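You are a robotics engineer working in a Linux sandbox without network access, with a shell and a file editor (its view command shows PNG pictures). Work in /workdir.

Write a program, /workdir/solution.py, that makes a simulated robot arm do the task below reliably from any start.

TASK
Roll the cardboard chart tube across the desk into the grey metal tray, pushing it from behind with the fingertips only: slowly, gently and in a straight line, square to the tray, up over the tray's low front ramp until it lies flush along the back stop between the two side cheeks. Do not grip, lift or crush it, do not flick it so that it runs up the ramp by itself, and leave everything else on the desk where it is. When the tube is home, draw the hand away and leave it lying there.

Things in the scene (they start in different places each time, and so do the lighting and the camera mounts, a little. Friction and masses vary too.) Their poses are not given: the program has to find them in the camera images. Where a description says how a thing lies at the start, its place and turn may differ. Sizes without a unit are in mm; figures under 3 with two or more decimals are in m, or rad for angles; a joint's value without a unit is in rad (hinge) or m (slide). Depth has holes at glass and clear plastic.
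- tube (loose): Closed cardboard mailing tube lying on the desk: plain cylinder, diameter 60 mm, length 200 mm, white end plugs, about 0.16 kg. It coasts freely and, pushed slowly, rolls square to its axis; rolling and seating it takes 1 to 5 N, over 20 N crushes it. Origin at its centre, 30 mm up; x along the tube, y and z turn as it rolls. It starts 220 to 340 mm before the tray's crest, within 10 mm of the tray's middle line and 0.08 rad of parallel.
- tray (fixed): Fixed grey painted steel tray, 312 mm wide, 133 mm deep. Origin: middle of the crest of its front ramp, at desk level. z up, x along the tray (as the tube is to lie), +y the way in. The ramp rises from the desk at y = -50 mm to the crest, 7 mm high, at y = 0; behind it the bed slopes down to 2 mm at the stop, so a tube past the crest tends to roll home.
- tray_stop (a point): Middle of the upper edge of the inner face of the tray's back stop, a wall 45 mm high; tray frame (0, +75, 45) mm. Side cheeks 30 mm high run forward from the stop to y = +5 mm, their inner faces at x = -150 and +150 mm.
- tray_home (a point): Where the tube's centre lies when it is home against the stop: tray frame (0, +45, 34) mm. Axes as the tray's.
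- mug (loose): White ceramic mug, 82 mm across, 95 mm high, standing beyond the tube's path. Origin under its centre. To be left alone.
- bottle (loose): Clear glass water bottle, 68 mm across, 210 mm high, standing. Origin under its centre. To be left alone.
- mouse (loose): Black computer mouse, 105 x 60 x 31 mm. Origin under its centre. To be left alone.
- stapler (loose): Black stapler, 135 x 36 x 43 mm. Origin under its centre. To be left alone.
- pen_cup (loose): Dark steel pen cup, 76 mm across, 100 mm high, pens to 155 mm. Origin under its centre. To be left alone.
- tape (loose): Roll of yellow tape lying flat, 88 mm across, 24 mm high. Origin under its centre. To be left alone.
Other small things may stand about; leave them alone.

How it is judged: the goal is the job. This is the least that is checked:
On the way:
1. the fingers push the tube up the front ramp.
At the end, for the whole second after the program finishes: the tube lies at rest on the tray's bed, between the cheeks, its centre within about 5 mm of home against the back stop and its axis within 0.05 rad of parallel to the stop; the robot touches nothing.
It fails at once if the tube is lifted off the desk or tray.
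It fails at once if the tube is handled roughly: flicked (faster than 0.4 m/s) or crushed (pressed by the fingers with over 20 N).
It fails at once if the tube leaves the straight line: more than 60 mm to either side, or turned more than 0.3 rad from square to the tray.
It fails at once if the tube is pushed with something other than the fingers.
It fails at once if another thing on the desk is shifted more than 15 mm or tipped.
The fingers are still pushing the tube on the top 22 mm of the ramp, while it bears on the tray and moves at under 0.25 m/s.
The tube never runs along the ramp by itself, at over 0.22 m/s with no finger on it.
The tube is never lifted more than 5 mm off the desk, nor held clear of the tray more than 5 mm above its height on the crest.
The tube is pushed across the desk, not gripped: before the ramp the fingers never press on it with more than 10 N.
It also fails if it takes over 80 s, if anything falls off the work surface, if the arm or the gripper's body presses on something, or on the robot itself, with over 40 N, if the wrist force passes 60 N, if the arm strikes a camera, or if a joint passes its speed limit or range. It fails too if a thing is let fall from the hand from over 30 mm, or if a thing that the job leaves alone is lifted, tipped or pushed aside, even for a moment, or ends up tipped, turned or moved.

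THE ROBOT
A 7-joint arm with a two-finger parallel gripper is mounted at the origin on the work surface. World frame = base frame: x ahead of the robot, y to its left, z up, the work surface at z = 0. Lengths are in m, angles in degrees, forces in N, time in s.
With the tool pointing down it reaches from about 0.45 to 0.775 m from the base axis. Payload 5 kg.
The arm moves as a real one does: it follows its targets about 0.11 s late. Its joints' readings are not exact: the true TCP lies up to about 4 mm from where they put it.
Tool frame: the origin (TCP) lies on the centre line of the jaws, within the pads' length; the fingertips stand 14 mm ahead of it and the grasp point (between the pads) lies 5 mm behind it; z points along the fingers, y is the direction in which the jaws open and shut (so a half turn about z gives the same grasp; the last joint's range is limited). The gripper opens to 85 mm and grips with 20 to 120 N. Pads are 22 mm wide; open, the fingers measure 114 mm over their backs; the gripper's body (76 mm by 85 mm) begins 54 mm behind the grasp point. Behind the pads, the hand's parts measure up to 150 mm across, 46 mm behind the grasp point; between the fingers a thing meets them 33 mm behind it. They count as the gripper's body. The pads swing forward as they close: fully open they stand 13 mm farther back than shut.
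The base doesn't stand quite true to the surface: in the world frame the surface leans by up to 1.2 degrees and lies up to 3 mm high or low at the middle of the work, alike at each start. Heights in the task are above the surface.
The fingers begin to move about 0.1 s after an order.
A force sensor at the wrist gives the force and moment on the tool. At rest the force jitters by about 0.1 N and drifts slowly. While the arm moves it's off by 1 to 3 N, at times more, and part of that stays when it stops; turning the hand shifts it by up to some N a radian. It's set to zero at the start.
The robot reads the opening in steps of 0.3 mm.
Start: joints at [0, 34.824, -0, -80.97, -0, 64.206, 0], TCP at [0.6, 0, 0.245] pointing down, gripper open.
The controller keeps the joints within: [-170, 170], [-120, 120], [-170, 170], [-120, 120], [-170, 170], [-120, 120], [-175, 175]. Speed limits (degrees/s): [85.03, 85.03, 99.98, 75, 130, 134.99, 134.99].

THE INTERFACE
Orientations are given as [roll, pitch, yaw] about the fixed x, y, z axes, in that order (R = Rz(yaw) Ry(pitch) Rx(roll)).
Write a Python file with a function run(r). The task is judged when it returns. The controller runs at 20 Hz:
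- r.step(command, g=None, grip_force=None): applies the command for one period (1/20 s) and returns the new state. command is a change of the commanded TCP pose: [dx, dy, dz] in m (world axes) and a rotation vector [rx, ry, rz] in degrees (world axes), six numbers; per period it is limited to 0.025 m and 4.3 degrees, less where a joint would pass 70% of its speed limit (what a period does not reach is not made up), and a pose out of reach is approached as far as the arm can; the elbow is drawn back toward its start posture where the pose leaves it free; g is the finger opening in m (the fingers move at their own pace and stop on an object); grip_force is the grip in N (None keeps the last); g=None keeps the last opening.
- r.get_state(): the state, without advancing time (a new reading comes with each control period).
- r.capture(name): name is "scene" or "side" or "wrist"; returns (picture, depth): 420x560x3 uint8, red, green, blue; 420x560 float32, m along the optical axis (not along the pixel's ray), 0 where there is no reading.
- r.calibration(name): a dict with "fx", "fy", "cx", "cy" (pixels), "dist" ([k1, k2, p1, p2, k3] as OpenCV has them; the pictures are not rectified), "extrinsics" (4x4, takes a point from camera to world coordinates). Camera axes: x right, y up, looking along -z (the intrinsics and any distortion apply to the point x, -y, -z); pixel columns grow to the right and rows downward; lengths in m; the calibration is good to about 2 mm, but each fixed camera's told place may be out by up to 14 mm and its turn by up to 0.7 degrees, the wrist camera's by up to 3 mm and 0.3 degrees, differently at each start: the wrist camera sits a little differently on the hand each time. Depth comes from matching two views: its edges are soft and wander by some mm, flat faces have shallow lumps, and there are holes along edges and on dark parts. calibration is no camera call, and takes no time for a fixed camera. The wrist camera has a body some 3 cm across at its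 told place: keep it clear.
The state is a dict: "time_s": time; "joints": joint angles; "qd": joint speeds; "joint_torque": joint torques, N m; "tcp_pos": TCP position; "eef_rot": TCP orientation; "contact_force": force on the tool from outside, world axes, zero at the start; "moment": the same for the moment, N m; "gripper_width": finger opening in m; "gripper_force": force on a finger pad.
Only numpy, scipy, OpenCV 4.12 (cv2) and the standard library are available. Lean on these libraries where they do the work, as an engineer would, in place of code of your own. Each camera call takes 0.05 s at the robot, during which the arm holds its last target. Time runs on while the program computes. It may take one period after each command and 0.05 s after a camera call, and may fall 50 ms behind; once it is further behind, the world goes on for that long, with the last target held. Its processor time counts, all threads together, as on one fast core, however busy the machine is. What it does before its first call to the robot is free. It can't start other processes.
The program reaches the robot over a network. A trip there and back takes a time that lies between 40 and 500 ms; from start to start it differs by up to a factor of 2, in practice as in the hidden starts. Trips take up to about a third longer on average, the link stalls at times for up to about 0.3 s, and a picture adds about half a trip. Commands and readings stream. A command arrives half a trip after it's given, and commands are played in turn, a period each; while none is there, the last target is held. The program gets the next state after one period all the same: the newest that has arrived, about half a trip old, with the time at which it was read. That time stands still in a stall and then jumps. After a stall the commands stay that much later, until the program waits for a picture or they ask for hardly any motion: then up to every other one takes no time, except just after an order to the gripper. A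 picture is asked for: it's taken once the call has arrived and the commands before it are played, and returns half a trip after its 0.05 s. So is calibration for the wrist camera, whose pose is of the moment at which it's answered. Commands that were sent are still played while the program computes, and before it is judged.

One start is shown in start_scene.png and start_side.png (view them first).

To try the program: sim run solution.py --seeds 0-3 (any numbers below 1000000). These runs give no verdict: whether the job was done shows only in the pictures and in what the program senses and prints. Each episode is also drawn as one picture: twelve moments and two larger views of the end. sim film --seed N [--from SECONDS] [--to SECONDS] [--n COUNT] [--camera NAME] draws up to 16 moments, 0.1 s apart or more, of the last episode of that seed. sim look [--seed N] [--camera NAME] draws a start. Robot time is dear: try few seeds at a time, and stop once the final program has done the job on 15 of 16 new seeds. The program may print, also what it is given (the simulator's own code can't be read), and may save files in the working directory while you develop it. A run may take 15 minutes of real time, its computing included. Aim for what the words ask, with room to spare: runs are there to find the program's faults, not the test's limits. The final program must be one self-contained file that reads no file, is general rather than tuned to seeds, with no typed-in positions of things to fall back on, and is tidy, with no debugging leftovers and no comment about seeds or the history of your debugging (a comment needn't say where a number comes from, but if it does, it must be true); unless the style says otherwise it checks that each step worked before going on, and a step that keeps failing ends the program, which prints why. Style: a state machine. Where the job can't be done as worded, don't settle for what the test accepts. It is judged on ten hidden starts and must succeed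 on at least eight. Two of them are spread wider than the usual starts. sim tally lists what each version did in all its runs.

View /workdir/start_scene.png

View /workdir/start_side.png

```bash
cd /workdir; ls -la; sim --help; sim run --help; sim look --help; nproc
```

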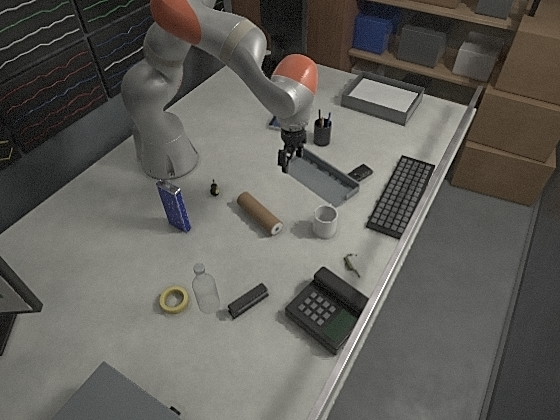

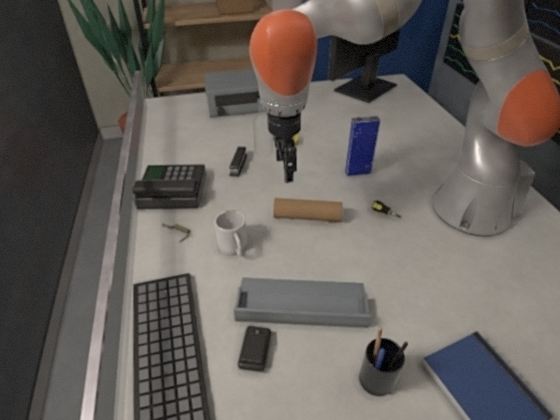

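```text
total 684
drwxr-xr-x  3 agent agent   4096 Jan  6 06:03 .
drwxr-xr-x 23 root  root    4096 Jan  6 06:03 ..
drwxr-xr-x  2 agent agent   4096 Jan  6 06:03 pics
-rw-r--r--  1 agent agent 379933 Jan  1  1970 start_scene.png
-rw-r--r--  1 agent agent 303925 Jan  1  1970 start_side.png
usage: sim [-h] {run,look,film,tally} ...

positional arguments:
  {run,look,film,tally}

options:
  -h, --help            show this help message and exit
usage: sim run [-h] [--seeds SEEDS] [--film] program

positional arguments:
  program

options:
  -h, --help     show this help message and exit
  --seeds SEEDS
  --film
usage: sim look [-h] [--seed SEED] [--camera CAMERA]

options:
  -h, --help       show this help message and exit
  --seed SEED
  --camera CAMERA
4
```

```bash
cd /workdir; mkdir -p dev; cat > dev/grab.py <<'E'
import numpy as np, pickle, time, os
def run(r):
    s=r.get_state(); print(s)
    d={}
    for n in ("scene","side","wrist"):
        im,dp=r.capture(n); c=r.calibration(n); d[n]=(im,dp,c); print(n,c, r.get_state()['time_s'])
    k=len([f for f in os.listdir('/workdir/dev') if f.startswith('g') and f.endswith('pkl')])
    pickle.dump(d,open('/workdir/dev/g%d.pkl'%k,'wb'))
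E
sim run dev/grab.py --seeds 0; for s in 1 2 3 4 5 6; do sim look --seed $s --camera scene; done; ls pics dev; python3 -c "import matplotlib; print('mpl')"
```

```text
seed 0: ran (3.61 s)
  peaks (forces smoothed over 0.04 s; joint_speed as a share of its limit): {'wrist_N': 0.02, 'joint_speed': 0.0}
  printed:
    {'time_s': 0.0, 'joints': array([-1.72022238e-03,  3.48234240e+01,  3.29459805e-03, -8.09697169e+01,
            7.77200123e-07,  6.42011848e+01,  3.24590014e-03]), 'qd': array([-0.04485208, -0.02128657, -0.02998822, -0.00341246,  0.01713875,
            0.06962134,  0.01096051]), 'joint_torque': array([-3.97373023e-01, -5.85743466e+01, -6.00369125e-01,  2.37964747e+01,
           -6.52996218e-01,  2.43819366e-02,  2.88380032e-02]), 'tcp_pos': array([6.00017287e-01, 1.40771879e-05, 2.45335319e-01]), 'eef_rot': array([-1.79998118e+02, -5.67420038e-03, -2.26205945e-03]), 'contact_force': array([0., 0., 0.]), 'moment': array([-0.00136607, -0.00088362, -0.00205479]), 'gripper_force': 0.0, 'gripper_width': 0.08552599999999999}
    scene {'fx': 409.3702491442634, 'fy': 409.3702491442634, 'cx': 278.23651179890885, 'cy': 209.08480784588326, 'dist': array([-0.02668904,  0.        ,  0.        ,  0.        ,  0.        ]), 'extrinsics': array([[ 0.85189803, -0.39708883,  0.34145309,  1.10525782],
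           [ 0.52363919,  0.63530183, -0.56762099, -0.91588193],
           [ 0.00847018,  0.66235342,  0.74914365,  1.19604682],
           [ 0.        ,  0.        ,  0.        ,  1.        ]])} 0.425
    side {'fx': 395.4378624884002, 'fy': 395.4378624884002, 'cx': 278.5817373585717, 'cy': 208.92894753554114, 'dist': array([-0.06811396,  0.        ,  0.        ,  0.        ,  0.        ]), 'extrinsics': array([[-0.98291328, -0.10760886,  0.14933791,  0.77549858],
           [ 0.18320365, -0.65050691,  0.73707339,  0.76682828],
           [ 0.01782971,  0.75183848,  0.65910622,  0.80295346],
           [ 0.        ,  0.        ,  0.        ,  1.        ]])} 1.0333
    wrist {'fx': 395.11851310544574, 'fy': 395.11851310544574, 'cx': 276.3785841092585, 'cy': 207.62170345410107, 'dist': array([-0.08467388,  0.        ,  0.        ,  0.        ,  0.        ]), 'extrinsics': array([[-2.70300648e-04,  9.58110544e-01,  2.86398521e-01,
             6.73128545e-01],
           [-9.99999931e-01, -3.31650711e-04,  1.65704118e-04,
            -1.82049461e-02],
           [ 2.53747136e-04, -2.86398457e-01,  9.58110567e-01,
             3.73418475e-01],
           [ 0.00000000e+00,  0.00000000e+00,  0.00000000e+00,
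             1.00000000e+00]])} 2.0833
1 run
picture: /workdir/pics/look_1.png
picture: /workdir/pics/look_2.png
picture: /workdir/pics/look_3.png
picture: /workdir/pics/look_4.png
picture: /workdir/pics/look_5.png
picture: /workdir/pics/look_6.png
dev:
g0.pkl
grab.py

pics:
look_1.png
look_2.png
look_3.png
look_4.png
look_5.png
look_6.png
Traceback (most recent call last):
  File "<string>", line 1, in <module>
    import matplotlib; print('mpl')
    ^^^^^^^^^^^^^^^^^
ModuleNotFoundError: No module named 'matplotlib'
```

```bash
cd /workdir; cat > dev/v.py <<'E'
import cv2,numpy as np,pickle
ims=[cv2.imread(f'pics/look_{i}.png') for i in range(1,7)]
print(ims[0].shape)
cv2.imwrite('pics/m.png',np.vstack([np.hstack(ims[:3]),np.hstack(ims[3:])]))
d=pickle.load(open('dev/g0.pkl','rb'))
rows=[]
for n in d:
    im,dp,c=d[n]
    lo,hi=np.percentile(dp[dp>0],[2,90])
    v=cv2.applyColorMap(np.clip((dp-lo)/(hi-lo)*255,0,255).astype(np.uint8),cv2.COLORMAP_TURBO); v[dp==0]=0
    rows.append(np.vstack([im[...,::-1],v]))
cv2.imwrite('pics/d.png',np.hstack(rows))
E
python3 dev/v.py
```

View /workdir/pics/m.png

View /workdir/pics/d.png

```text
(420, 560, 3)
```

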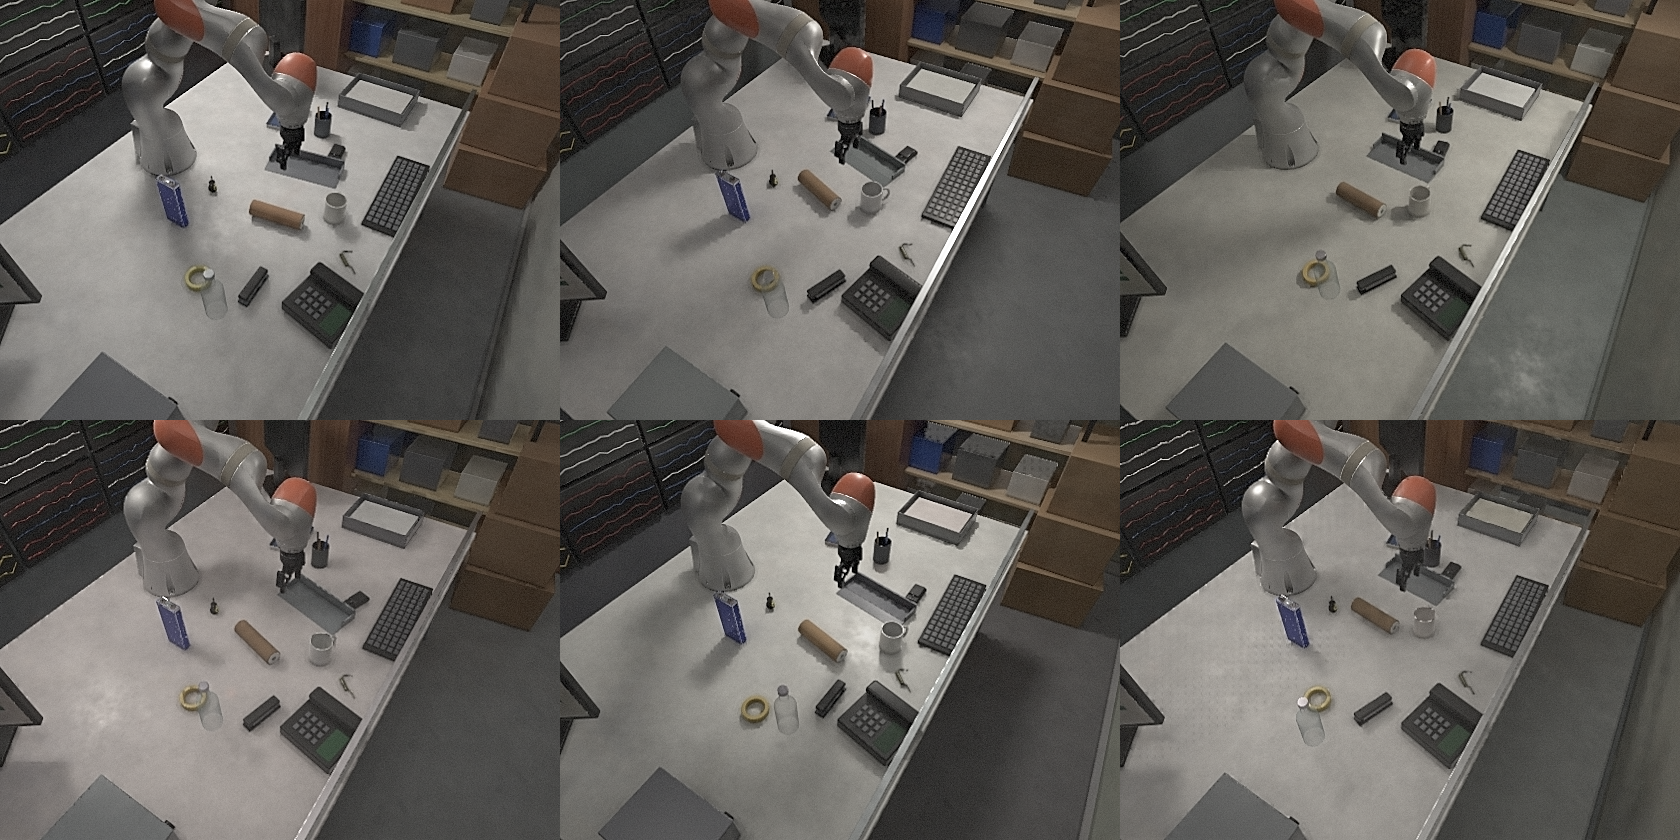

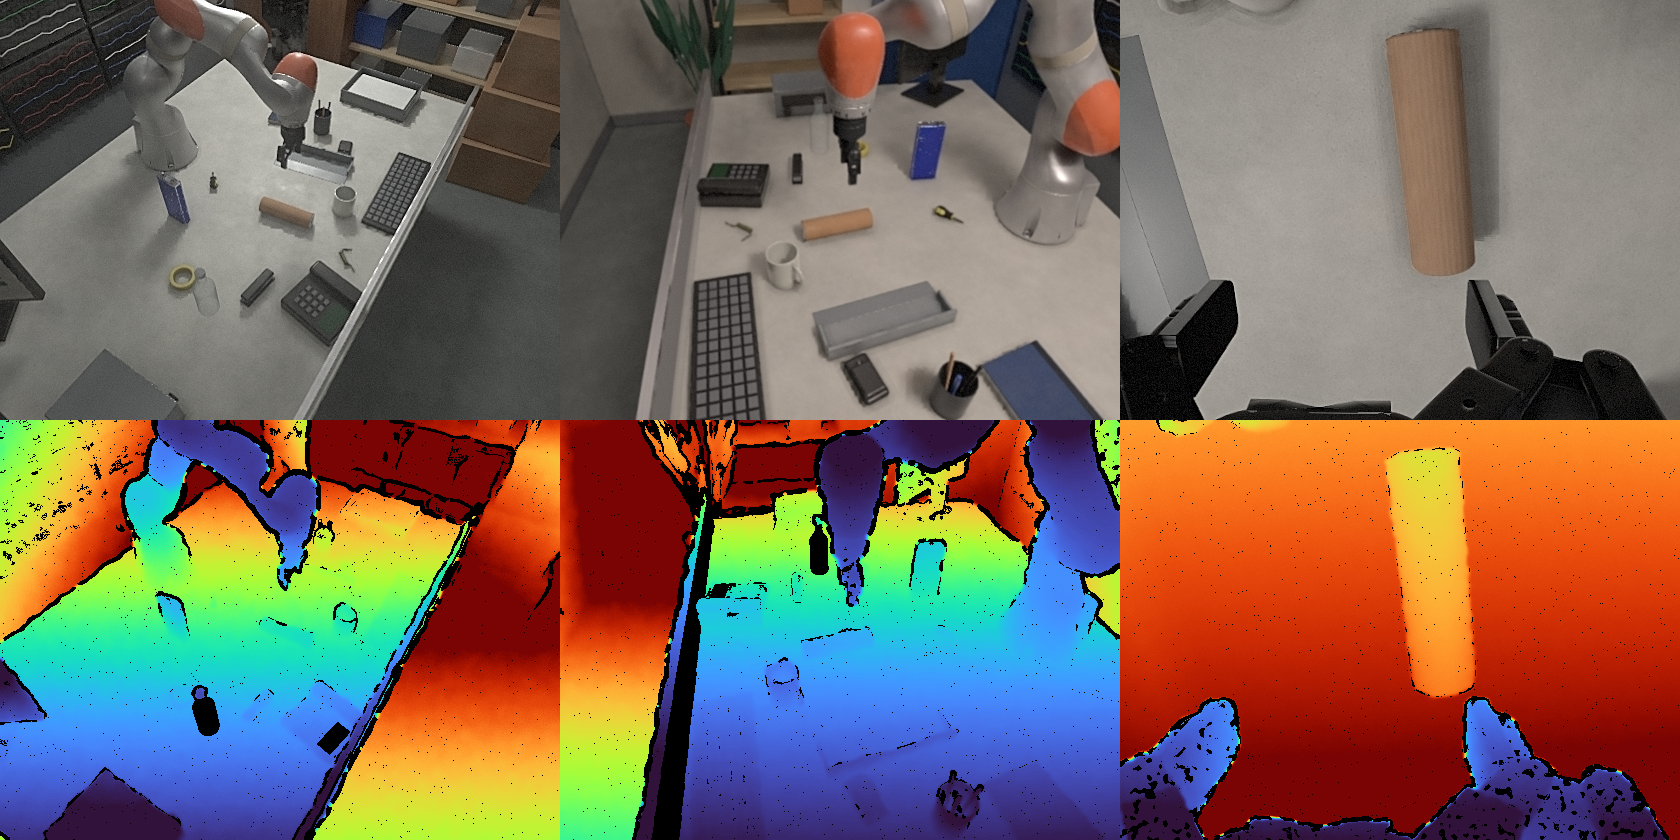

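```bash
cd /workdir; cat > dev/grab.py <<'E'
import numpy as np, pickle, time, os
from scipy.spatial.transform import Rotation as Ro
def run(r):
    s=r.get_state()
    P=[s['tcp_pos'].copy(),Ro.from_euler('xyz',s['eef_rot'],degrees=True)]
    def go(p,R,T):
        n=int(T*20); u=np.linspace(0,1,n+1); u=np.diff(u*u*(3-2*u))
        dp=np.array(p)-P[0]; dr=(R*P[1].inv()).as_rotvec(degrees=True)
        for a in u: r.step(np.r_[dp*a,dr*a])
        for i in range(8): s=r.step(np.zeros(6))
        P[:]=[np.array(p),R]
    d={}
    def cap(k,n):
        im,dp=r.capture(n); c=r.calibration(n); d[k]=(im,dp,c); s=r.get_state(); print(k,s['time_s'],s['tcp_pos'],s['eef_rot'],s['joints'].round(0),s['contact_force'])
    for n in ("scene","side","wrist"): cap(n,n)
    R=Ro.from_euler('xyz',[180,-18,90],degrees=True)
    go([.6,-.08,.22],R,2.5); cap('w1','wrist')
    go([.58,.17,.22],R,2); cap('w2','wrist')
    k=len([f for f in os.listdir('/workdir/dev') if f.startswith('g') and f.endswith('pkl')])
    pickle.dump(d,open('/workdir/dev/g%d.pkl'%k,'wb'))
E
sim run dev/grab.py --seeds 1-2
cat > dev/v.py <<'E'
import cv2,numpy as np,pickle,sys
def cloud(im,dp,c):
    v,u=np.mgrid[:420,:560]
    K=np.array([[c['fx'],0,c['cx']],[0,c['fy'],c['cy']],[0,0,1]])
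    n=cv2.undistortPoints(np.dstack([u,v]).reshape(-1,1,2).astype(np.float32),K,c['dist']).reshape(420,560,2)
    p=np.dstack([n[...,0]*dp,-n[...,1]*dp,-dp]); T=c['extrinsics']
    return p@T[:3,:3].T+T[:3,3]
d=pickle.load(open(sys.argv[1],'rb'))
rows=[]
for n in sys.argv[2:]:
    im,dp,c=d[n]; P=cloud(im,dp,c)
    m=(dp>0)&(abs(P[...,2])<.03)&(np.hypot(P[...,0]-.6,P[...,1])<.5)
    Q=P[m]
    for t in (.03,.01,.005,.003):
        co=np.linalg.lstsq(np.c_[Q[:,:2],np.ones(len(Q))],Q[:,2],rcond=None)[0]
        Q=P[m]; Q=Q[abs(Q[:,2]-Q[:,:2]@co[:2]-co[2])<t]
    print(n,co,co@[.6,0,1])
    h=P[...,2]-P[...,:2]@co[:2]-co[2]
    v=cv2.applyColorMap(np.clip((h+.005)/.07*255,0,255).astype(np.uint8),cv2.COLORMAP_TURBO); v[dp==0]=0
    rows.append(np.vstack([im[...,::-1],v]))
cv2.imwrite('pics/d.png',np.hstack(rows))
E
python3 dev/v.py dev/g2.pkl scene side w1 w2;python3 dev/v.py dev/g1.pkl scene side w1 w2
```

View /workdir/pics/d.png

```text
seed 1: ran (11.64 s)
  peaks (forces smoothed over 0.04 s; joint_speed as a share of its limit): {'wrist_N': 1.11, 'joint_speed': 0.47}
  printed:
    scene 0.475 [5.99979466e-01 4.96770864e-07 2.45297791e-01] [1.79998748e+02 1.83547136e-03 4.31949944e-03] [ -0.  35.   0. -81.  -0.  64.  -0.] [ 0.00499235 -0.00961848 -0.03097893]
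    side 1.15 [ 6.00007381e-01 -4.39438501e-06  2.45336569e-01] [-1.79999592e+02 -3.22361581e-03  9.98707295e-04] [ -0.  35.  -0. -81.   0.  64.  -0.] [ 0.01273696  0.04931161 -0.00781995]
    wrist 2.35 [5.99975726e-01 1.58921306e-05 2.45295949e-01] [1.79999736e+02 3.83153485e-03 9.05715593e-04] [  0.  35.  -0. -81.  -0.  64.   0.] [ 0.0150042  -0.01483192  0.00744205]
    w1 6.475 [ 0.60000149 -0.08004028  0.22001451] [-179.99762207  -18.00346654   89.99475807] [ -27.   41.   19.  -78.    6.   66. -105.] [0.38735301 2.06460142 0.41698697]
    w2 10.1167 [0.58002546 0.16997888 0.22000581] [179.99915172 -18.00038332  89.99821599] [ -2.  36.  15. -86.  11.  56. -86.] [0.41159873 1.90925022 0.18873472]
seed 2: ran (12.06 s)
  peaks (forces smoothed over 0.04 s; joint_speed as a share of its limit): {'wrist_N': 1.91, 'joint_speed': 0.47}
  printed:
    scene 0.5167 [ 5.99973382e-01 -1.29772435e-05  2.45326778e-01] [ 1.79998109e+02  7.24886782e-04 -9.13618928e-04] [  0.  35.  -0. -81.  -0.  64.   0.] [-0.03188449 -0.06355227 -0.04805565]
    side 1.2833 [ 5.99989627e-01 -1.52334202e-05  2.45304790e-01] [-1.79997786e+02  8.76327206e-04 -6.14378463e-03] [ -0.  35.  -0. -81.   0.  64.   0.] [ 0.05421498 -0.08492616  0.08612139]
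    wrist 2.6083 [ 5.99950853e-01 -4.60702753e-06  2.45261114e-01] [-1.79998675e+02  8.02347251e-03  2.92553902e-04] [ -0.  35.   0. -81.   0.  64.  -0.] [ 0.01998745 -0.02047556 -0.02184973]
    w1 6.7917 [ 0.60000157 -0.08006951  0.21998143] [-179.99630834  -18.00225517   89.9938733 ] [ -27.   41.   19.  -78.    6.   66. -105.] [-0.21454271  0.7434959   0.2186191 ]
    w2 10.475 [0.58000377 0.16993132 0.22000513] [-179.99701412  -18.00196876   89.99542372] [ -2.  36.  15. -86.  11.  56. -86.] [-0.30213954  0.56065516  0.05987414]
seed 1 drawn, picture: /workdir/pics/film_3_1.png
seed 2 drawn, picture: /workdir/pics/film_3_2.png
2 run
scene [ 0.00910072  0.01910888 -0.00392718] 0.0015332512603135713
side [ 0.01681741  0.01091169 -0.0186564 ] -0.008565954417149337
w1 [ 0.00979235  0.00414827 -0.00722783] -0.0013524136930194277
w2 [ 0.00929891  0.00601444 -0.00586628] -0.00028693602996140207
scene [ 0.01251468  0.01253882 -0.00982887] -0.0023200678525199126
side [ 0.00292547  0.00331973 -0.00920563] -0.007450345293593114
w1 [ 0.00752028  0.00282876 -0.00216723] 0.0023449398282002314
w2 [6.45624363e-03 3.94104734e-03 5.08962661e-05] 0.00392464244403229
```

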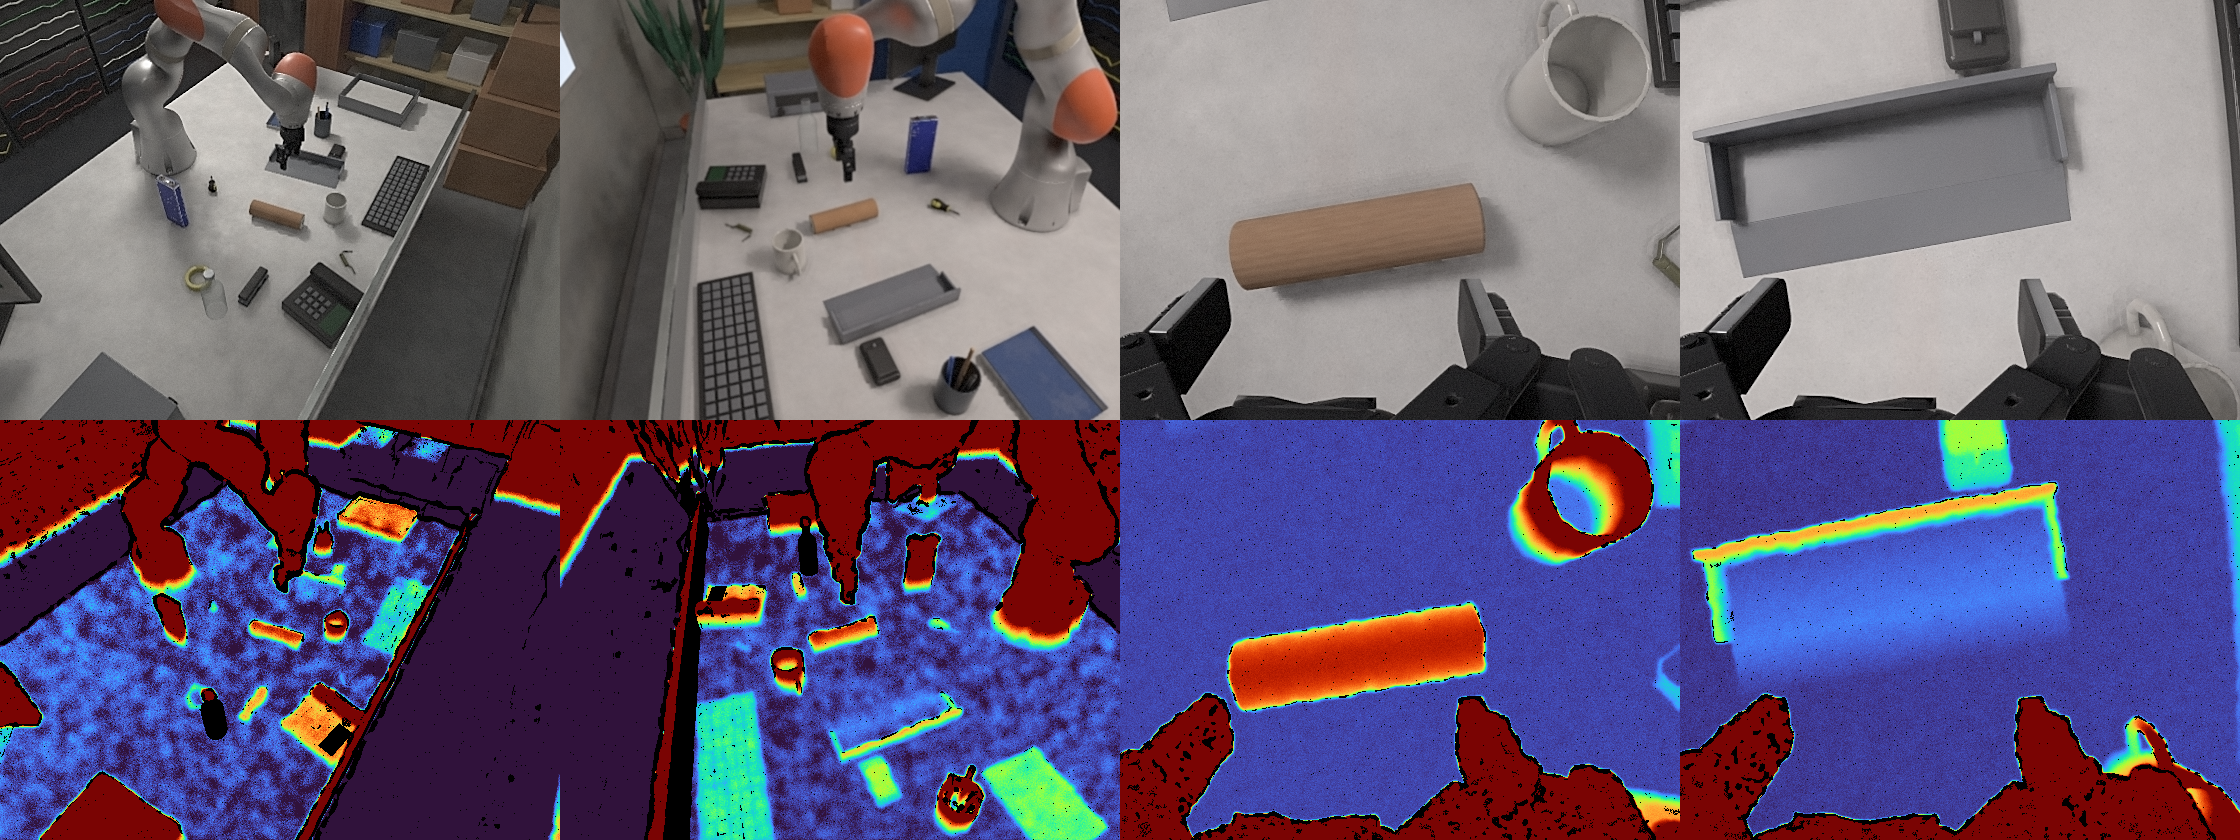

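```bash
cd /workdir; cat > dev/f.py <<'E'
import cv2,numpy as np,pickle,sys
from scipy.spatial.transform import Rotation as Ro
exec(open('dev/v.py').read().split("d=pickle")[0])
R=Ro.from_euler('xyz',[180,-18,90],degrees=True).as_matrix()
for g in (1,2):
    d=pickle.load(open(f'dev/g{g}.pkl','rb')); im,dp,c=d['w1']
    P=(cloud(im,dp,c)-[.6,-.08,.22])@R
    print('cam',(c['extrinsics'][:3,3]-[.6,-.08,.22])@R, dp[dp>0].min())
    m=(dp>0)&(dp<.2); m=cv2.erode(cv2.morphologyEx(m.astype(np.uint8),cv2.MORPH_CLOSE,np.ones((5,5))),np.ones((7,7)))>0; m&=dp>0
    Q=P[m]*1000
    for s in (1,-1):
      for z in range(-70,20,6):
        q=Q[(Q[:,2]>z)&(Q[:,2]<=z+6)&(s*Q[:,1]>25)]
        if len(q)>5: print(s,z,len(q),np.percentile(q[:,0],[5,95]).round(1),np.percentile(q[:,1],[5,95]).round(1),q[:,2].max().round(1))
    for n in ('scene','side','w1'):
        im,dp,c=d[n]; hsv=cv2.cvtColor(im,cv2.COLOR_RGB2HSV);P=cloud(im,dp,c)
        m=(P[...,2]>.035)&(P[...,2]<.07)&(np.hypot(P[...,0]-.62,P[...,1]+.05)<.08)
        print(n,np.percentile(hsv[m],[5,50,95],axis=0).tolist())
E
python3 dev/f.py
```

```text
cam [ 0.07312791  0.01822182 -0.12812355] 0.06672245
1 -70 2460 [10.4 16.8] [26.1 67.1] -64.0
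1 -64 1953 [ 7.9 16.6] [28.5 68.3] -58.0
1 -58 3042 [-2.5 12.1] [40.1 68. ] -52.0
1 -52 2486 [-4.3 12.3] [39.8 65. ] -46.0
1 -46 692 [ 5.6 12.5] [40.5 60.8] -40.0
1 -40 436 [ 4.  10.7] [40.8 48.9] -34.0
1 -34 531 [-0.5 10.6] [40.8 51.6] -28.0
1 -28 547 [-4.4 10.5] [40.8 52. ] -22.0
1 -22 509 [-4.2 10.5] [40.6 51.9] -16.0
1 -16 365 [-4.2 10.6] [40.7 51.6] -10.0
1 -10 94 [-3.4 10.5] [40.7 44.9] -5.8
-1 -70 1081 [15.  16.6] [-38.2 -26. ] -64.0
-1 -64 651 [14.4 16.7] [-40.2 -29.5] -58.0
-1 -58 278 [10.3 14.9] [-48.2 -34.3] -52.0
-1 -52 608 [ 9.8 12. ] [-51.7 -40.6] -46.0
-1 -46 343 [ 1.8 12.5] [-52.1 -43.4] -40.0
-1 -40 1041 [-5.1 10.2] [-49.5 -44. ] -34.0
-1 -34 828 [-8.  10.4] [-50.6 -43.8] -28.0
-1 -28 779 [-7.6 10.5] [-50.6 -43.7] -22.0
-1 -22 500 [-7.8 10.3] [-49.5 -43.7] -16.0
-1 -16 445 [-7.4 10.2] [-48.1 -43.7] -10.0
-1 -10 307 [-8.4 10.1] [-47.4 -43.7] -4.1
-1 -4 31 [-9.2  2. ] [-44.9 -44.1] -2.4
scene [[13.0, 73.0, 86.0], [13.0, 90.0, 123.0], [14.0, 101.0, 139.0]]
side [[12.0, 72.6, 135.0], [13.0, 110.0, 150.0], [13.0, 114.0, 156.0]]
w1 [[12.0, 77.0, 91.0], [12.0, 88.0, 139.0], [13.0, 94.0, 148.0]]
cam [ 0.07309252  0.0182211  -0.12812255] 0.0691311
1 -70 2376 [ 9.  15.2] [26.3 69.5] -64.0
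1 -64 2230 [ 7.2 15. ] [29.9 70.8] -58.0
1 -58 2290 [-3.1 11. ] [40.2 71.4] -52.0
1 -52 3144 [-5.3 10.5] [40.9 68.9] -46.0
1 -46 928 [ 3.8 11.2] [42.8 63.6] -40.1
1 -40 421 [3.2 9.5] [42.9 51. ] -34.1
1 -34 368 [-1.7  8.7] [43.  53.1] -28.0
1 -28 515 [-4.7  9.1] [43.3 54.4] -22.0
1 -22 470 [-6.   9.3] [43.4 54.5] -16.0
1 -16 295 [-7.   8.8] [43.2 54.1] -10.0
1 -10 228 [-7.1  8.4] [43.1 51.8] -4.3
-1 -70 1218 [13.3 15.3] [-37.3 -25.5] -64.0
-1 -64 987 [11.7 15.3] [-41.6 -26.8] -58.0
-1 -58 494 [ 2.3 14.5] [-50.2 -31.3] -52.0
-1 -52 895 [-5.7 10.4] [-54.2 -38.4] -46.0
-1 -46 646 [ 4.8 11.1] [-53.4 -40.6] -40.0
-1 -40 835 [-7.1  9.3] [-48.8 -41.9] -34.0
-1 -34 904 [-9.6  9.2] [-48.9 -41.8] -28.0
-1 -28 691 [-9.4  8.9] [-47.9 -42. ] -22.0
-1 -22 679 [-9.2  9.1] [-47.7 -41.8] -16.0
-1 -16 567 [-8.4  8.9] [-46.  -41.8] -10.0
-1 -10 467 [-9.1  9. ] [-45.5 -41.6] -4.0
-1 -4 132 [-10.4   6.5] [-43.5 -41.8] 1.5
scene [[14.0, 14.0, 67.85], [15.0, 42.0, 106.0], [20.0, 98.0, 153.0]]
side [[13.0, 28.0, 130.0], [14.0, 111.0, 148.0], [14.0, 115.0, 168.5]]
w1 [[10.0, 12.0, 88.0], [14.0, 85.0, 142.0], [14.0, 95.0, 158.0]]
```

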